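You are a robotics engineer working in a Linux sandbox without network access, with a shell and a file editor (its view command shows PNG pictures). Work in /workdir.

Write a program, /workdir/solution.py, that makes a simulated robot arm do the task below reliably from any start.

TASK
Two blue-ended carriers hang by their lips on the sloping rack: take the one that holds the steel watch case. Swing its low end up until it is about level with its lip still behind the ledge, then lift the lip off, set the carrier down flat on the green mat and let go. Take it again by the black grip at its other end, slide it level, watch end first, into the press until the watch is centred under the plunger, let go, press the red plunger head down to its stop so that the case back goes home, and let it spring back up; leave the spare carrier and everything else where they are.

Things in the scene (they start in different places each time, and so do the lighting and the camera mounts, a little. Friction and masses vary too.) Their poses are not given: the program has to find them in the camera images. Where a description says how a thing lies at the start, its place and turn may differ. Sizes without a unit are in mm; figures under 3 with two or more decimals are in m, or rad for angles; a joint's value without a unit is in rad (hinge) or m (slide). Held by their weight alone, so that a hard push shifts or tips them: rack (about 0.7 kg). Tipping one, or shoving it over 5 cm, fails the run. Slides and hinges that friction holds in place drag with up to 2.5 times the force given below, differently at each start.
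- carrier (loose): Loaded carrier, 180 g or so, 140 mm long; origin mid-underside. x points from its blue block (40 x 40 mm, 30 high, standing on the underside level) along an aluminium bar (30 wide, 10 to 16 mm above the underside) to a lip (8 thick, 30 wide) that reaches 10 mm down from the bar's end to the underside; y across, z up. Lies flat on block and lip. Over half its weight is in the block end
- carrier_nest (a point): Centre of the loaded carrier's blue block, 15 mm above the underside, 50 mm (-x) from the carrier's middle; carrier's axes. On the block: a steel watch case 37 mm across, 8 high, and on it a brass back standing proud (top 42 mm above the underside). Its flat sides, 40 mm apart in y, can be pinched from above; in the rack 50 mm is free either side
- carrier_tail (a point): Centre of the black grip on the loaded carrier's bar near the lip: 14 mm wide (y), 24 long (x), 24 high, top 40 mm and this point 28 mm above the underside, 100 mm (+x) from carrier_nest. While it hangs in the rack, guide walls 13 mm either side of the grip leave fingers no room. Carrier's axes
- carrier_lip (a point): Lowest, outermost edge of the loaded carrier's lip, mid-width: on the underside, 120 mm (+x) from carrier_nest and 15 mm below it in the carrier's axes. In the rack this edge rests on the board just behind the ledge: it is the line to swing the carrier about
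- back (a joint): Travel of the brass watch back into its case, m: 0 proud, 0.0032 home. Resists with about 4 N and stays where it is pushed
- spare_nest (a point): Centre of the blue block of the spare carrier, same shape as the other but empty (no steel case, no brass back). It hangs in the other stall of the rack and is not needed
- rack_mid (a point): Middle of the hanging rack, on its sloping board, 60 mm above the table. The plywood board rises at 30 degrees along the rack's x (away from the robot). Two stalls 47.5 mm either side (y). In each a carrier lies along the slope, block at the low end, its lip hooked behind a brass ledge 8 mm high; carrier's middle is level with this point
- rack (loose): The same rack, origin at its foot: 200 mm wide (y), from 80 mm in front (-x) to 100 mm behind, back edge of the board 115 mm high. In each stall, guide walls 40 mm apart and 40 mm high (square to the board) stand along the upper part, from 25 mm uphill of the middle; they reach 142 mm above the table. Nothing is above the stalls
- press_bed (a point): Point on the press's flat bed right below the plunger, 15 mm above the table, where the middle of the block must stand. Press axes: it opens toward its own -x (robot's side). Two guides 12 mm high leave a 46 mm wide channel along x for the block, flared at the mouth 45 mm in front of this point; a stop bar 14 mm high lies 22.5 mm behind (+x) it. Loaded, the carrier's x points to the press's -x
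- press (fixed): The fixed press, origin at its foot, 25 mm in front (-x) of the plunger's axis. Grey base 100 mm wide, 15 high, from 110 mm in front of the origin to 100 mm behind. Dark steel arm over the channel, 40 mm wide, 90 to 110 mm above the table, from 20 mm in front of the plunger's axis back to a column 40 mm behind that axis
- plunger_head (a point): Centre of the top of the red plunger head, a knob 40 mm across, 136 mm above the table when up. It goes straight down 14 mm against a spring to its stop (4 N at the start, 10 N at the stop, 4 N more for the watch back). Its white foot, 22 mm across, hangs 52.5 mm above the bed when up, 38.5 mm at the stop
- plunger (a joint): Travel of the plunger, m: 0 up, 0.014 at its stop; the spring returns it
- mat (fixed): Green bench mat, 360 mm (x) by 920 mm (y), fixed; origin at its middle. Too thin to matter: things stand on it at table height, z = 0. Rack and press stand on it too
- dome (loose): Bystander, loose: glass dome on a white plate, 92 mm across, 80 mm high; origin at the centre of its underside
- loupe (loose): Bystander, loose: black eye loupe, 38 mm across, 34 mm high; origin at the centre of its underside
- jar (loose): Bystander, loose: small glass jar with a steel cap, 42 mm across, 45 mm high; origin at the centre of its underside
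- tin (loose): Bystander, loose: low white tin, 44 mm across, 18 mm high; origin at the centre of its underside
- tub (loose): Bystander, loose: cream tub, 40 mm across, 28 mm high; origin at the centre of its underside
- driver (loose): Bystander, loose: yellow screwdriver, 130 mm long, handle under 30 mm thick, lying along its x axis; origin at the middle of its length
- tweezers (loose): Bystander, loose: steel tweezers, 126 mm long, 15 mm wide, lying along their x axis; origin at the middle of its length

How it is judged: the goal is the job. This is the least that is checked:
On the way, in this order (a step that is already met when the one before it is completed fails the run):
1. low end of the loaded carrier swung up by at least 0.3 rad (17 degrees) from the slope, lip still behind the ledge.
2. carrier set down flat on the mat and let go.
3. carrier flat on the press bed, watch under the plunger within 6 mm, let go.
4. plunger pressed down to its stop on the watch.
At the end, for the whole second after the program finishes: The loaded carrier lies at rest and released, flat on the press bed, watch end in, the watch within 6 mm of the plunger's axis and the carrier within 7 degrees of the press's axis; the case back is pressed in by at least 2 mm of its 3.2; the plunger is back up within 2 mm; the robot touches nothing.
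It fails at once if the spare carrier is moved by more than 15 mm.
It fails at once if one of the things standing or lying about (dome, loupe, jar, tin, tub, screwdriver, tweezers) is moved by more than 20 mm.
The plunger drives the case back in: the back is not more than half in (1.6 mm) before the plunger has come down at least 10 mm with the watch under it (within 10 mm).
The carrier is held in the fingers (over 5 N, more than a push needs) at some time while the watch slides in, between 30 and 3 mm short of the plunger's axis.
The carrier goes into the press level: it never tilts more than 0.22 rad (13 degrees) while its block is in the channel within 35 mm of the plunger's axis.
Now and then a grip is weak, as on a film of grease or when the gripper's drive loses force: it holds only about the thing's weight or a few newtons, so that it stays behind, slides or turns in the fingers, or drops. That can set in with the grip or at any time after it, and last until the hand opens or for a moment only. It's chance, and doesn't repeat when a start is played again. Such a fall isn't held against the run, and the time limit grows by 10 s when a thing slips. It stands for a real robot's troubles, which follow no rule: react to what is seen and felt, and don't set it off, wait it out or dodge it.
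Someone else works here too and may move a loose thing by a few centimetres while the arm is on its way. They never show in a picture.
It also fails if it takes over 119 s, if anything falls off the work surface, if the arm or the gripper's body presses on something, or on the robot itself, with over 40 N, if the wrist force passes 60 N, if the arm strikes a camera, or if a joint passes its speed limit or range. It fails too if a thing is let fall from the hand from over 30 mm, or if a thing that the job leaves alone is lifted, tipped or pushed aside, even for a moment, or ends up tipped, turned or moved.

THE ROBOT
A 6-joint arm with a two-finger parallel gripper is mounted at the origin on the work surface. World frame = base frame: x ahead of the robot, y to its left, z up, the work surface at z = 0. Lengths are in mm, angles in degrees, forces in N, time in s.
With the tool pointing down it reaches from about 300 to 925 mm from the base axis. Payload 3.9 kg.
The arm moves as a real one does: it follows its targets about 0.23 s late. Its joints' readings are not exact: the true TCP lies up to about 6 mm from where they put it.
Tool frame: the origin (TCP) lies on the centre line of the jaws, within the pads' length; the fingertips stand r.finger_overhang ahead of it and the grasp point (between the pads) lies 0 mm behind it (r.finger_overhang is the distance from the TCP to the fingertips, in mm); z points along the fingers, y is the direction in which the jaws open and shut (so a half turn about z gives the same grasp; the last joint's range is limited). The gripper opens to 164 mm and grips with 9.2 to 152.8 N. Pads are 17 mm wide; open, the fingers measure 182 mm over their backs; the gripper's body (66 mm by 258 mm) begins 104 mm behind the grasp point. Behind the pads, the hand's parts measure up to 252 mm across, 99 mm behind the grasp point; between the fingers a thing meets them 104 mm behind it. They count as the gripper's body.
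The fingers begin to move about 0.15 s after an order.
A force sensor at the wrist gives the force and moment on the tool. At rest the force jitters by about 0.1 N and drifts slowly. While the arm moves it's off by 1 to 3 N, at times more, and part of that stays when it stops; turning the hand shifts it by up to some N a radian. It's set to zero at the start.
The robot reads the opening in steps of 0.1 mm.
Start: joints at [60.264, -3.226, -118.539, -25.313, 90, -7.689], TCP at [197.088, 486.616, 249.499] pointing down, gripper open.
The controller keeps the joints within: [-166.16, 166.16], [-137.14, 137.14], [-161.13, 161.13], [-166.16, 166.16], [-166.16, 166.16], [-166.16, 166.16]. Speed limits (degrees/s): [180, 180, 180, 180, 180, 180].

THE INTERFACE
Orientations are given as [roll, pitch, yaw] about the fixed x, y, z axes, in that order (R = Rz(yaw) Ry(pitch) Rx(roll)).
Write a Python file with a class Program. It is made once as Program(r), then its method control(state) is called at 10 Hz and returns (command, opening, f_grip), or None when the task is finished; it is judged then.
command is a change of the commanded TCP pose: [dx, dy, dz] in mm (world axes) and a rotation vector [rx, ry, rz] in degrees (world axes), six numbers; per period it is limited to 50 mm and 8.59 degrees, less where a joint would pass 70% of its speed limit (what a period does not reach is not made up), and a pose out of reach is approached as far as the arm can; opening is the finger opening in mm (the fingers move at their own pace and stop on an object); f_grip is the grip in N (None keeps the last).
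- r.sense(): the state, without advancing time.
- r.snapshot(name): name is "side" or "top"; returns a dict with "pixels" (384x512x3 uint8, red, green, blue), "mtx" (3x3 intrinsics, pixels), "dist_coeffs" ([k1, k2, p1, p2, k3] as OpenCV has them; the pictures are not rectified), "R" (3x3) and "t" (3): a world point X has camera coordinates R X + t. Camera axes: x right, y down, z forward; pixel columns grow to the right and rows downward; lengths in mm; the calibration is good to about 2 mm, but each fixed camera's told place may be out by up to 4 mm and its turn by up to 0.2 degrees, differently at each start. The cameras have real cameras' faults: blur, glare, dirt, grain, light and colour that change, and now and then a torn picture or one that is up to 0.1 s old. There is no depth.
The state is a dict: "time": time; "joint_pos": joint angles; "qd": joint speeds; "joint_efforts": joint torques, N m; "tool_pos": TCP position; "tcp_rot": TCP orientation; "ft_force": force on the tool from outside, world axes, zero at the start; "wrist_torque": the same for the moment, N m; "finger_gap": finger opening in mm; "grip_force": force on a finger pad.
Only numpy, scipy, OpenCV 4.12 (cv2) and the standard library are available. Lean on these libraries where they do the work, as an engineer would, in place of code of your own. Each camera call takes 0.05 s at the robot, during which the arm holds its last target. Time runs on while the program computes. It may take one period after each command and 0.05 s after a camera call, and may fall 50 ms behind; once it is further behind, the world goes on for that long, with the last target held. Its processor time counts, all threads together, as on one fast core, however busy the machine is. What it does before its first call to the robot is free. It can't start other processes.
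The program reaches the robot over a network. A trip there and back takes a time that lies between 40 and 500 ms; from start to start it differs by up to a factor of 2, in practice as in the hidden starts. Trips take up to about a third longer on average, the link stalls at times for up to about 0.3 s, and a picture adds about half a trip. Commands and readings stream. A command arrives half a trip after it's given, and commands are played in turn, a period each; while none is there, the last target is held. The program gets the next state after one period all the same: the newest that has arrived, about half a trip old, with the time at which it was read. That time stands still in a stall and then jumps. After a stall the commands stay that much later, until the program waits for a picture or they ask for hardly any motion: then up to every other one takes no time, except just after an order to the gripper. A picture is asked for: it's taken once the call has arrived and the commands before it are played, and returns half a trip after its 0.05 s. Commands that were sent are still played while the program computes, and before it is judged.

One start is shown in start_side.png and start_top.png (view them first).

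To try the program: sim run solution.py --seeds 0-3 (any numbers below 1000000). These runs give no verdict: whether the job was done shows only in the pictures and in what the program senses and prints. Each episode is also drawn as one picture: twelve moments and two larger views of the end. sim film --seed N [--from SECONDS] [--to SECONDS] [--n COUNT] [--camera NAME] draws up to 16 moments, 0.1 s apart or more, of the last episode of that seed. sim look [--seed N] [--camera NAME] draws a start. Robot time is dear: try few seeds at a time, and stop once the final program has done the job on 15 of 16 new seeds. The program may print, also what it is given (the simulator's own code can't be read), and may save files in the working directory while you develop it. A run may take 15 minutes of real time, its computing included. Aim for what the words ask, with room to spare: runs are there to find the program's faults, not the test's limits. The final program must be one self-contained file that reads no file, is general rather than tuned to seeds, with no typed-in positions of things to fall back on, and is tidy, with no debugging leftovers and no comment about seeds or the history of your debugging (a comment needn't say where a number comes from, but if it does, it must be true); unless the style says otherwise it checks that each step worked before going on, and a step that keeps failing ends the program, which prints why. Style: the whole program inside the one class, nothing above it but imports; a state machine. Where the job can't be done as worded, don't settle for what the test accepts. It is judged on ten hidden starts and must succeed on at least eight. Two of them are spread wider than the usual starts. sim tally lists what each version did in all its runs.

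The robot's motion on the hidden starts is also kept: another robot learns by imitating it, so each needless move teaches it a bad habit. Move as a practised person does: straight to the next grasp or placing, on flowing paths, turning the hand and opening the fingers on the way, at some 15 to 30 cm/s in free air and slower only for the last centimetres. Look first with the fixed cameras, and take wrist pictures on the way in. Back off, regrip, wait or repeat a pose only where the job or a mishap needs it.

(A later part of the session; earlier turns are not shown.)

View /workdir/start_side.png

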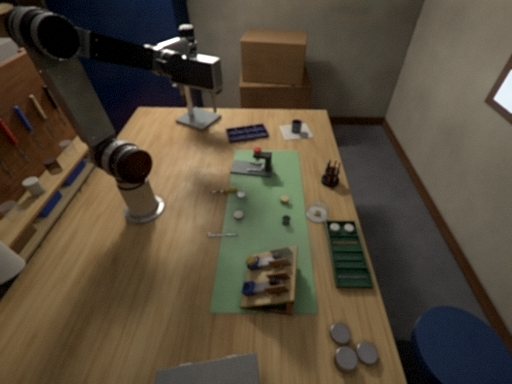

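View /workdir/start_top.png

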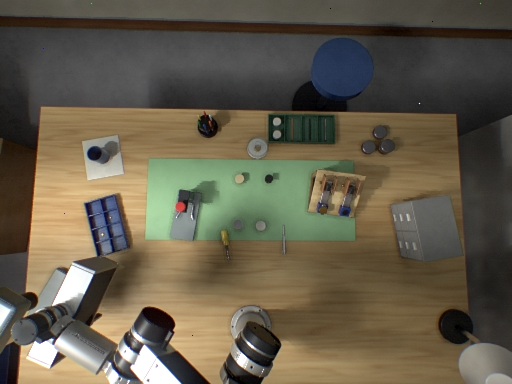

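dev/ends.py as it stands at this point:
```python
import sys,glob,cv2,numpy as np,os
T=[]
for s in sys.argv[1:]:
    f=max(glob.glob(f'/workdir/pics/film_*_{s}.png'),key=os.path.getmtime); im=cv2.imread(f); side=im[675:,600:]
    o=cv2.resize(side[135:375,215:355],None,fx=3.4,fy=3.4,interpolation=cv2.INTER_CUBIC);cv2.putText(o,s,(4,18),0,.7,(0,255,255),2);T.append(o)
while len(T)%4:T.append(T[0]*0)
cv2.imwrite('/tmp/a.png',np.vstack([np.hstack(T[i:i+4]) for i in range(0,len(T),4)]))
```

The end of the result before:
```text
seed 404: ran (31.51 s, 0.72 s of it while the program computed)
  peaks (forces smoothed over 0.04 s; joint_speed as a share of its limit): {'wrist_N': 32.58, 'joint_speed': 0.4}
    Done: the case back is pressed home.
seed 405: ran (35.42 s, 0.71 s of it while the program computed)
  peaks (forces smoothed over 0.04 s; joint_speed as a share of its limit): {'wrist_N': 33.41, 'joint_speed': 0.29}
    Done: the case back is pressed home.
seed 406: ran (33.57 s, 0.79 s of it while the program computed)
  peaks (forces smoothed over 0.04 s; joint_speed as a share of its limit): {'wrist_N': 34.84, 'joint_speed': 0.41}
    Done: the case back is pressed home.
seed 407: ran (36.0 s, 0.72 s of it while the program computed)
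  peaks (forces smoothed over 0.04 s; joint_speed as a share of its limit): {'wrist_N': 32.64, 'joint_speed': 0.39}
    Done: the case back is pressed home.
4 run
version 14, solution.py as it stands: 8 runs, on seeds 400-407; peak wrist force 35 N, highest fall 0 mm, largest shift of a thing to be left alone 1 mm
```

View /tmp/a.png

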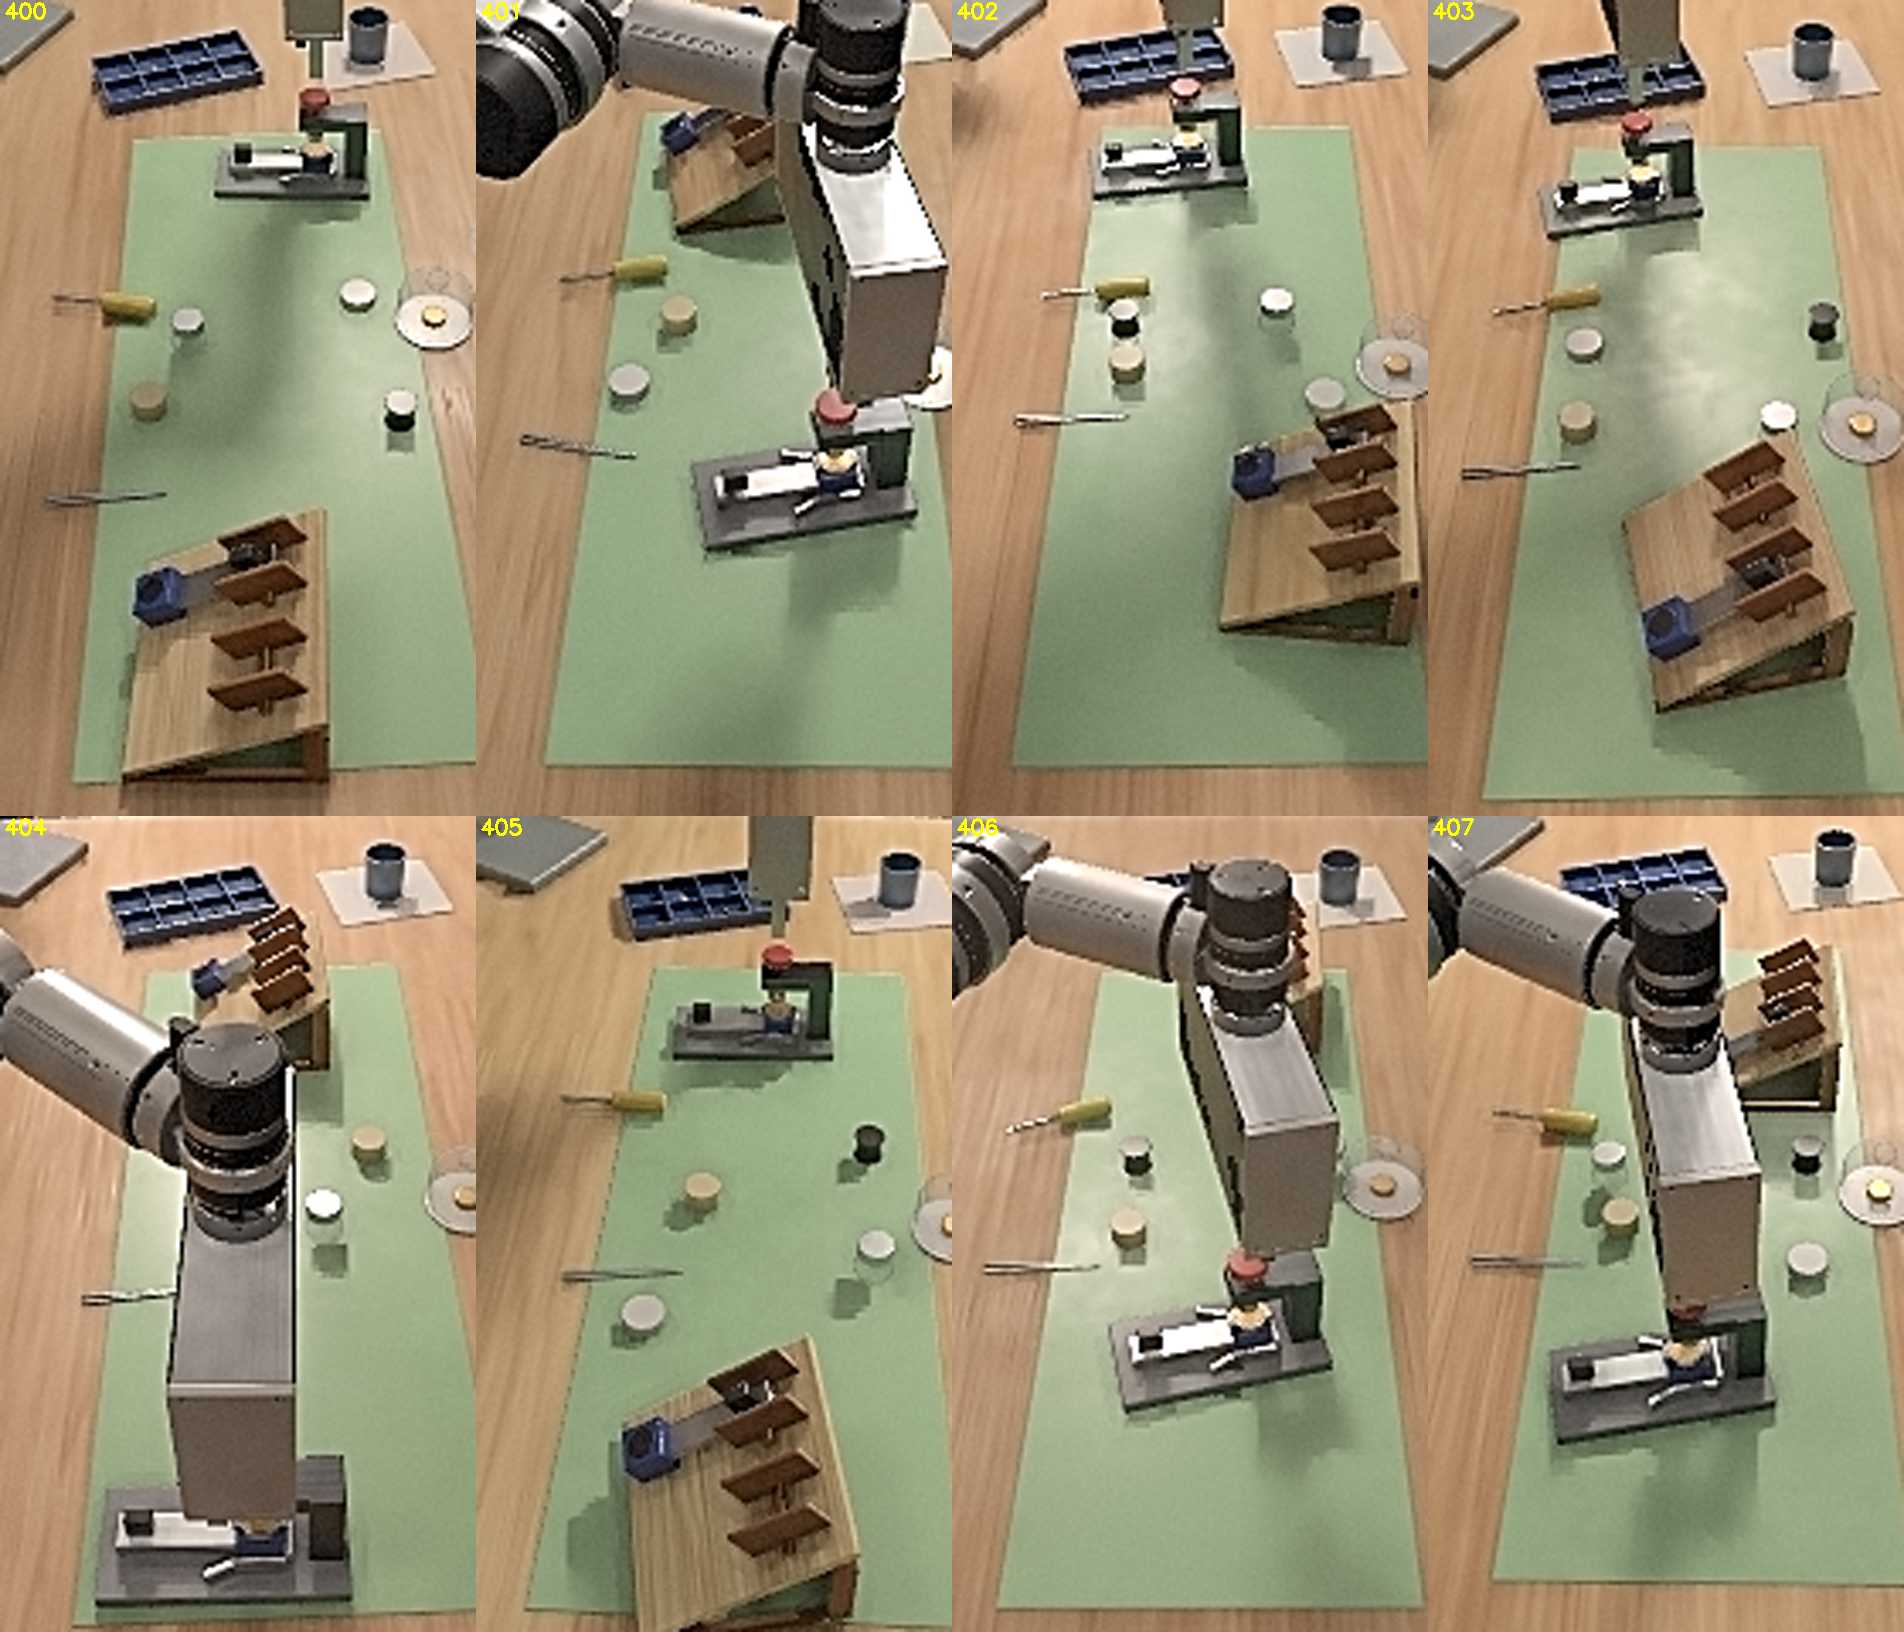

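```bash
cd /workdir && sim run solution.py --seeds 408-411 | grep -v -e printed -e drawn; sim run solution.py --seeds 412-415 | grep -v -e printed -e drawn; sim tally | tail -1; python3 dev/ends.py 408 409 410 411 412 413 414 415
```

View /tmp/a.png

```text
seed 408: ran (33.76 s, 0.77 s of it while the program computed)
  peaks (forces smoothed over 0.04 s; joint_speed as a share of its limit): {'wrist_N': 32.92, 'joint_speed': 0.44}
    Done: the case back is pressed home.
seed 409: ran (47.18 s, 0.84 s of it while the program computed)
  peaks (forces smoothed over 0.04 s; joint_speed as a share of its limit): {'wrist_N': 46.86, 'joint_speed': 0.61}
    19.6 s, reach_press: the grip has weakened
    Done: the case back is pressed home.
seed 410: ran (36.64 s, 0.78 s of it while the program computed)
  peaks (forces smoothed over 0.04 s; joint_speed as a share of its limit): {'wrist_N': 33.65, 'joint_speed': 0.36}
    Done: the case back is pressed home.
seed 411: ran (35.51 s, 0.89 s of it while the program computed)
  peaks (forces smoothed over 0.04 s; joint_speed as a share of its limit): {'wrist_N': 33.48, 'joint_speed': 0.36}
    Done: the case back is pressed home.
4 run
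seed 412: ran (31.66 s, 0.74 s of it while the program computed)
  peaks (forces smoothed over 0.04 s; joint_speed as a share of its limit): {'wrist_N': 33.36, 'joint_speed': 0.39}
    Done: the case back is pressed home.
seed 413: ran (31.53 s, 0.68 s of it while the program computed)
  peaks (forces smoothed over 0.04 s; joint_speed as a share of its limit): {'wrist_N': 33.9, 'joint_speed': 0.5}
    Done: the case back is pressed home.
seed 414: ran (31.97 s, 0.74 s of it while the program computed)
  peaks (forces smoothed over 0.04 s; joint_speed as a share of its limit): {'wrist_N': 31.62, 'joint_speed': 0.5}
    Done: the case back is pressed home.
seed 415: ran (34.73 s, 0.73 s of it while the program computed)
  peaks (forces smoothed over 0.04 s; joint_speed as a share of its limit): {'wrist_N': 33.04, 'joint_speed': 0.42}
    Done: the case back is pressed home.
4 run
version 14, solution.py as it stands: 16 runs, on seeds 400-415; peak wrist force 47 N, highest fall 0 mm, largest shift of a thing to be left alone 10 mm
```

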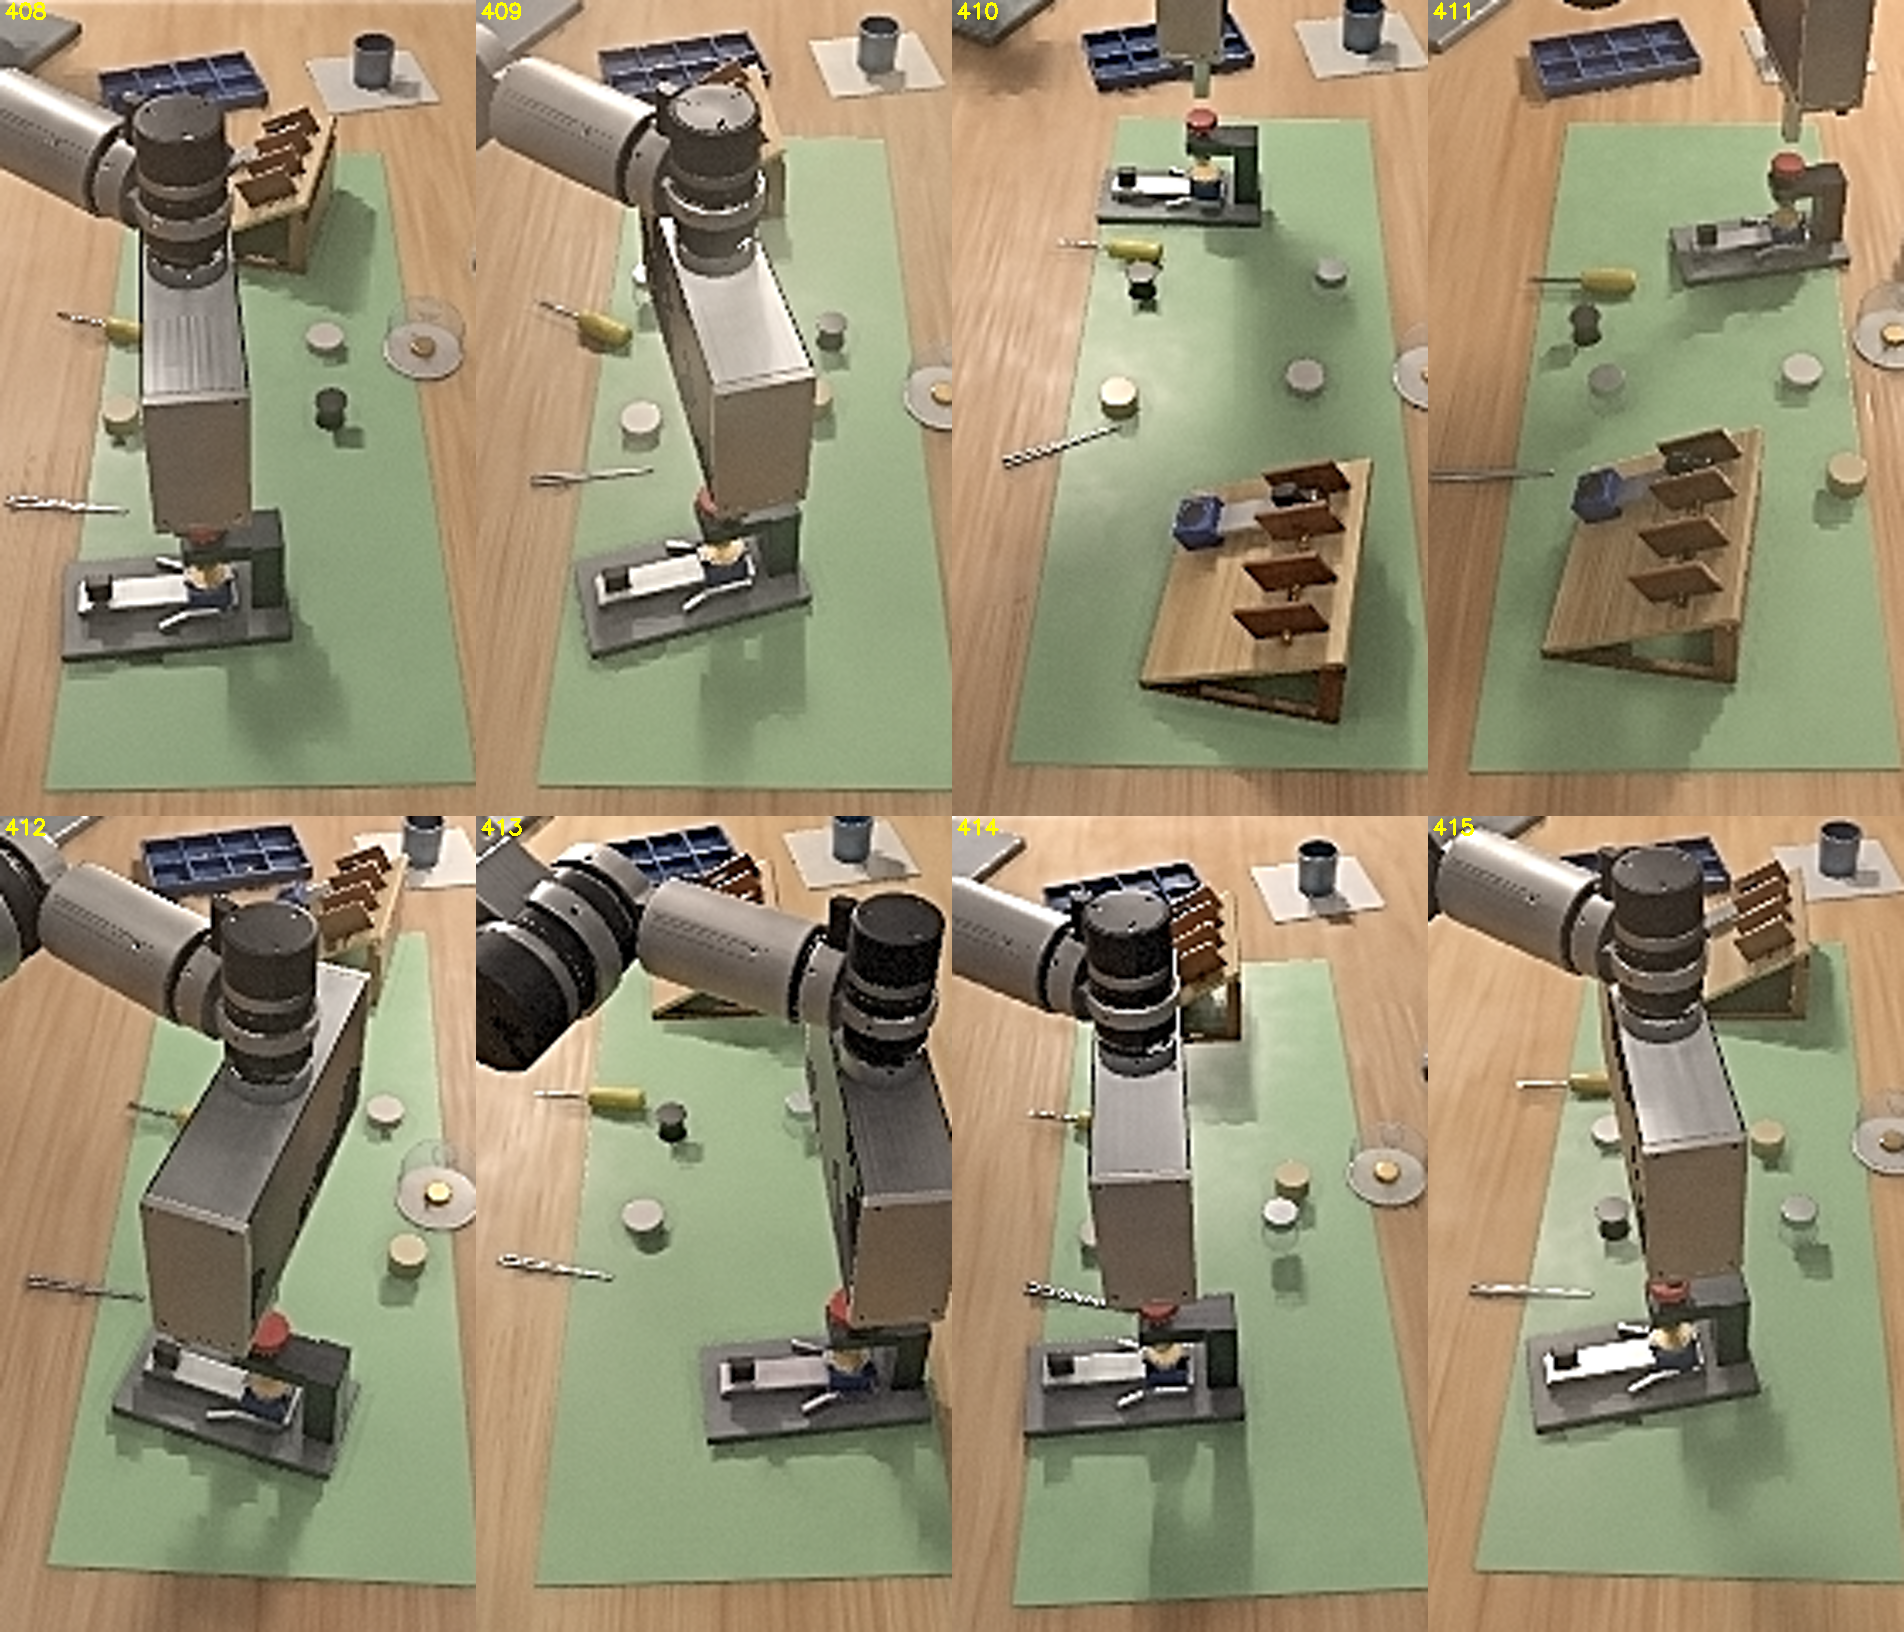

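```bash
cd /workdir && for s in 408 409 410 411 412 413 414 415; do f=$(sim film --seed $s --n 2 --camera top | awk '/picture/{print $2}'); cp $f /tmp/e$s.png; done; f=$(sim film --seed 409 --from 18.5 --to 30 --n 16 --camera side | awk '/picture/{print $2}'); cp $f /tmp/b.png; python3 - <<'E'
import cv2,numpy as np
T=[]
for s in range(408,416):
    a=cv2.imread(f'/tmp/e{s}.png');h,w=a.shape[:2]
    cols=4 if w>=1200 and h<300 else 2
    w//=cols;g=[cv2.cvtColor(a[:,k*w:(k+1)*w],cv2.COLOR_BGR2GRAY) for k in(0,1)]
    im=cv2.resize(np.dstack([g[0],g[1],g[1]])[int(h*.35):int(h*.72),int(w*.22):int(w*.78)],(640,320),interpolation=cv2.INTER_CUBIC);cv2.putText(im,str(s),(4,18),0,.6,(0,255,255));T.append(im)
print(a.shape);T.append(T[0]*0);cv2.imwrite('/tmp/a.png',np.vstack([np.hstack(T[i:i+3]) for i in(0,3,6)]))
b=cv2.imread('/tmp/b.png');cv2.imwrite('/tmp/b.png',cv2.resize(b,None,fx=1.6,fy=1.6,interpolation=cv2.INTER_CUBIC))
E
```

View /tmp/a.png

View /tmp/b.png

```text
(450, 1200, 3)
```

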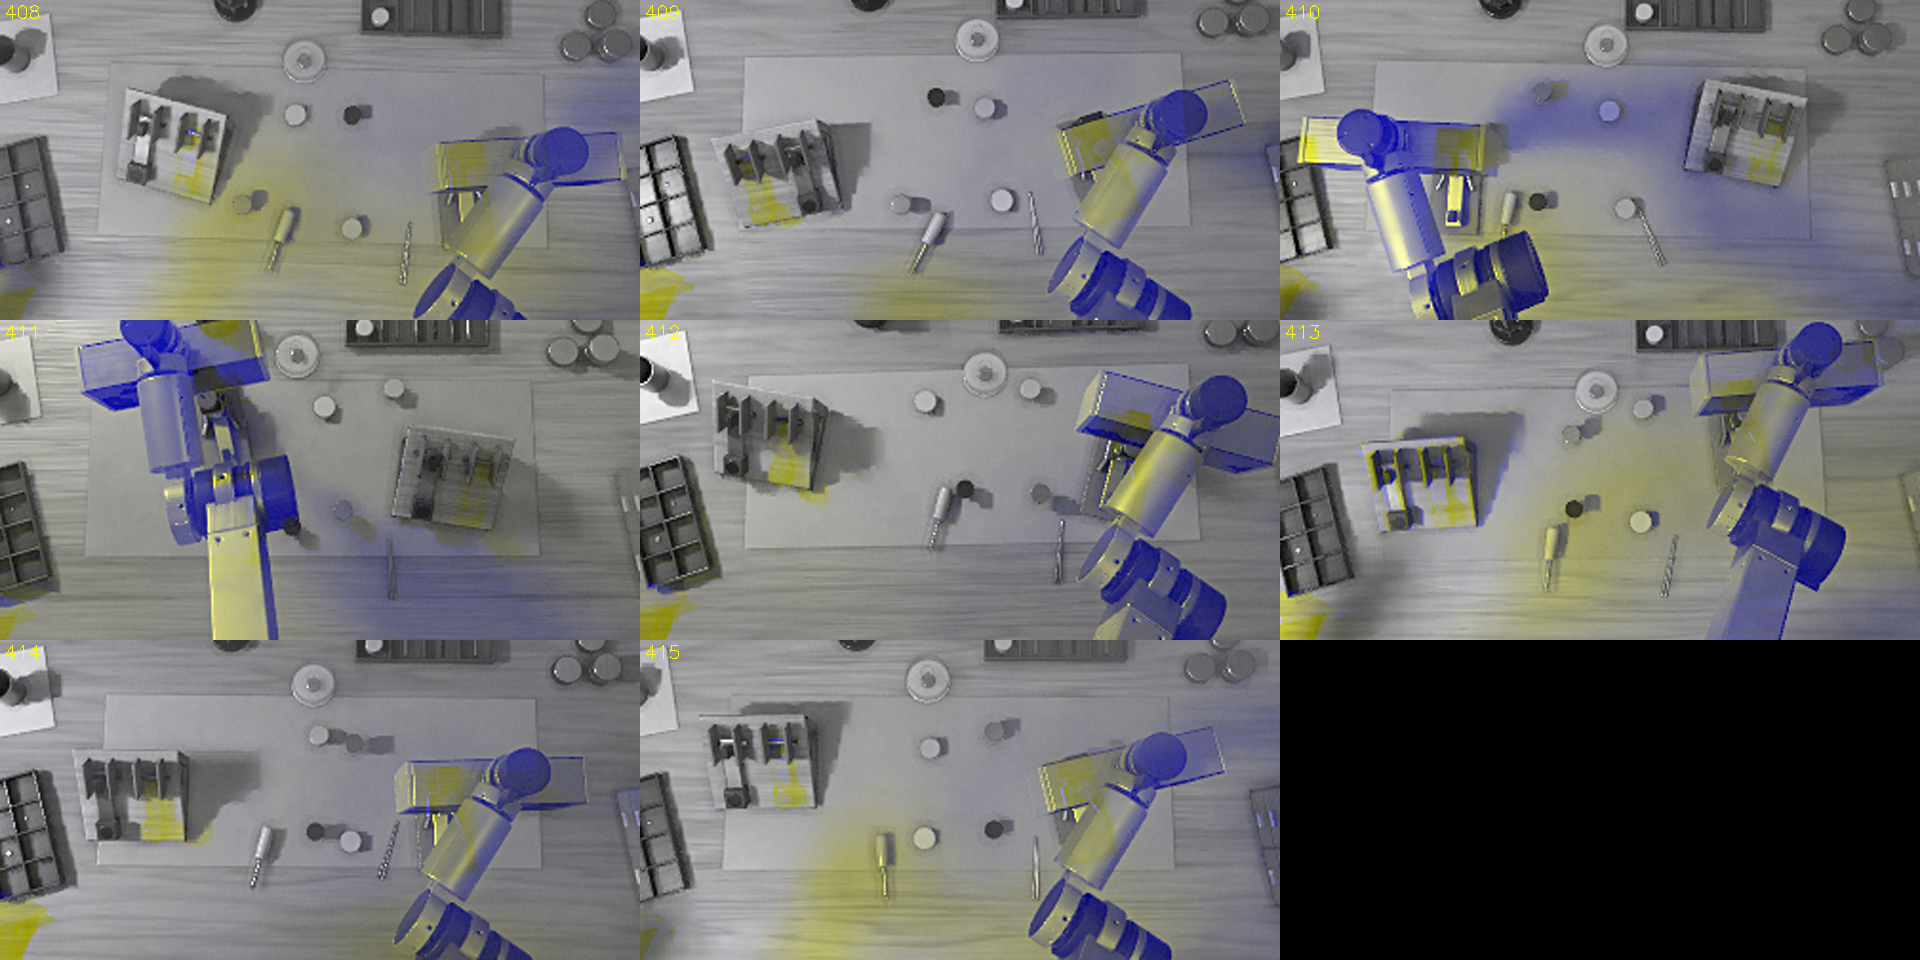

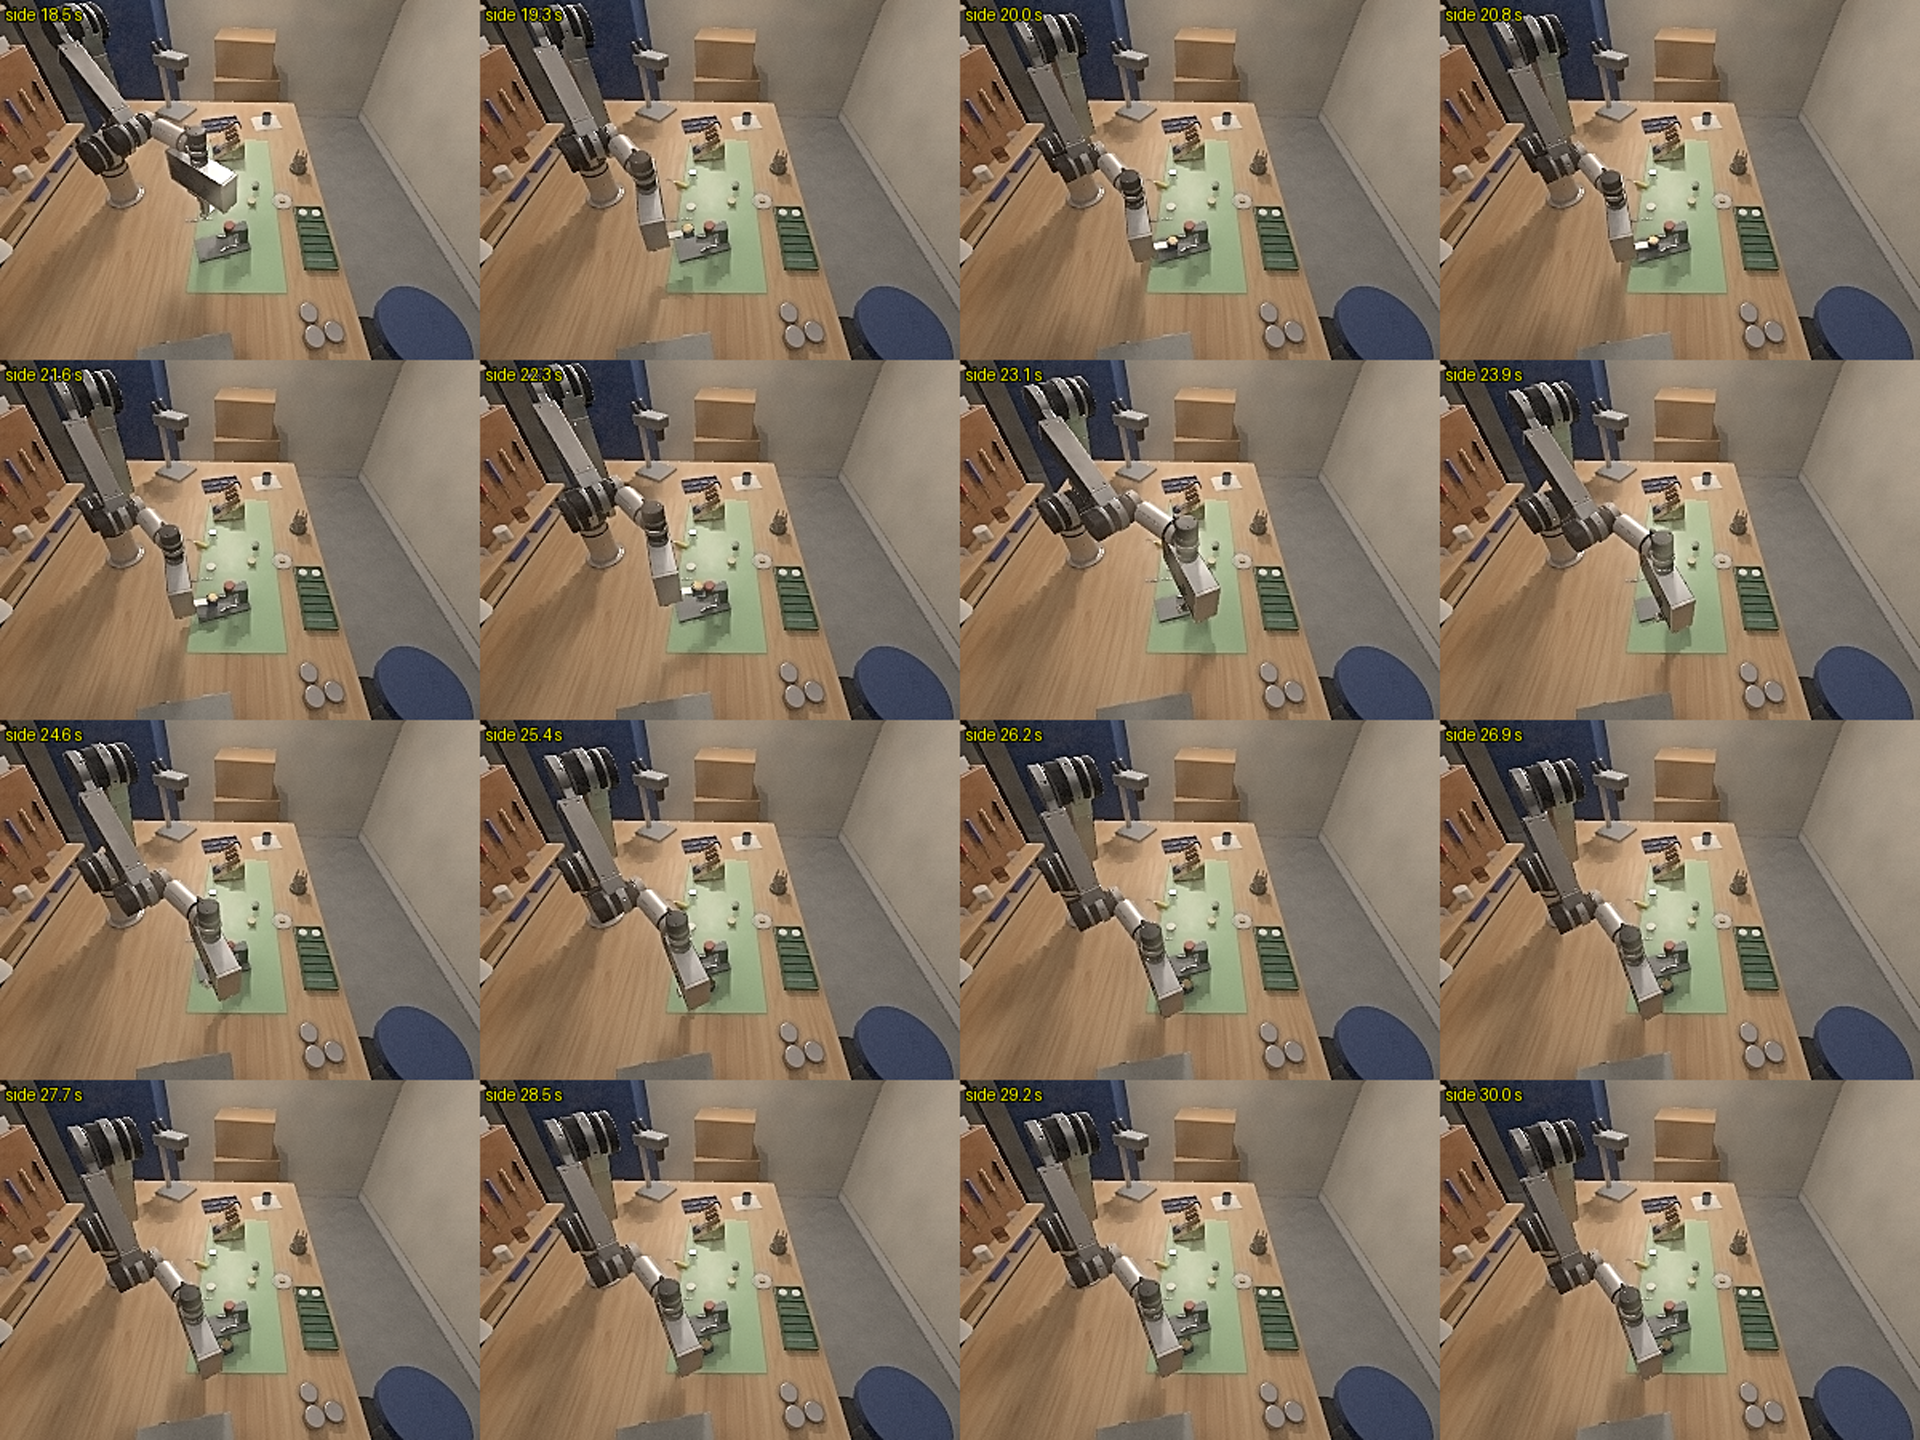

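```bash
cd /workdir && for c in side top; do for r in "4.5 6" "6.5 8" "8.5 10"; do set -- $r; f=$(sim film --seed 413 --from $1 --to $2 --n 4 --camera $c | awk '/picture/{print $2}'); cp $f /tmp/f_${c}_$1.png; done; done; python3 - <<'E'
import cv2,numpy as np
rows=[]
for c,(x0,x1,y0,y1) in(('side',(.36,.62,.18,.48)),('top',(.22,.48,.40,.70))):
  T=[]
  for t in('4.5','6.5','8.5'):
    a=cv2.imread(f'/tmp/f_{c}_{t}.png');H,W=a.shape[:2];n=4 if H<300 else 2;w=W//n;h=w*3//4
    for k in range(4):
        b=a[k//n*h:(k//n+1)*h,k%n*w:(k%n+1)*w];im=cv2.resize(b[int(y0*h):int(y1*h),int(x0*w):int(x1*w)],(320,277),interpolation=cv2.INTER_CUBIC);cv2.putText(im,str(float(t)+k*.5),(4,16),0,.5,(0,255,255));T.append(im)
  rows+=[np.hstack(T[:6]),np.hstack(T[6:])]
print(a.shape);cv2.imwrite('/tmp/a.png',np.vstack(rows))
E
```

View /tmp/a.png

```text
(900, 1200, 3)
```

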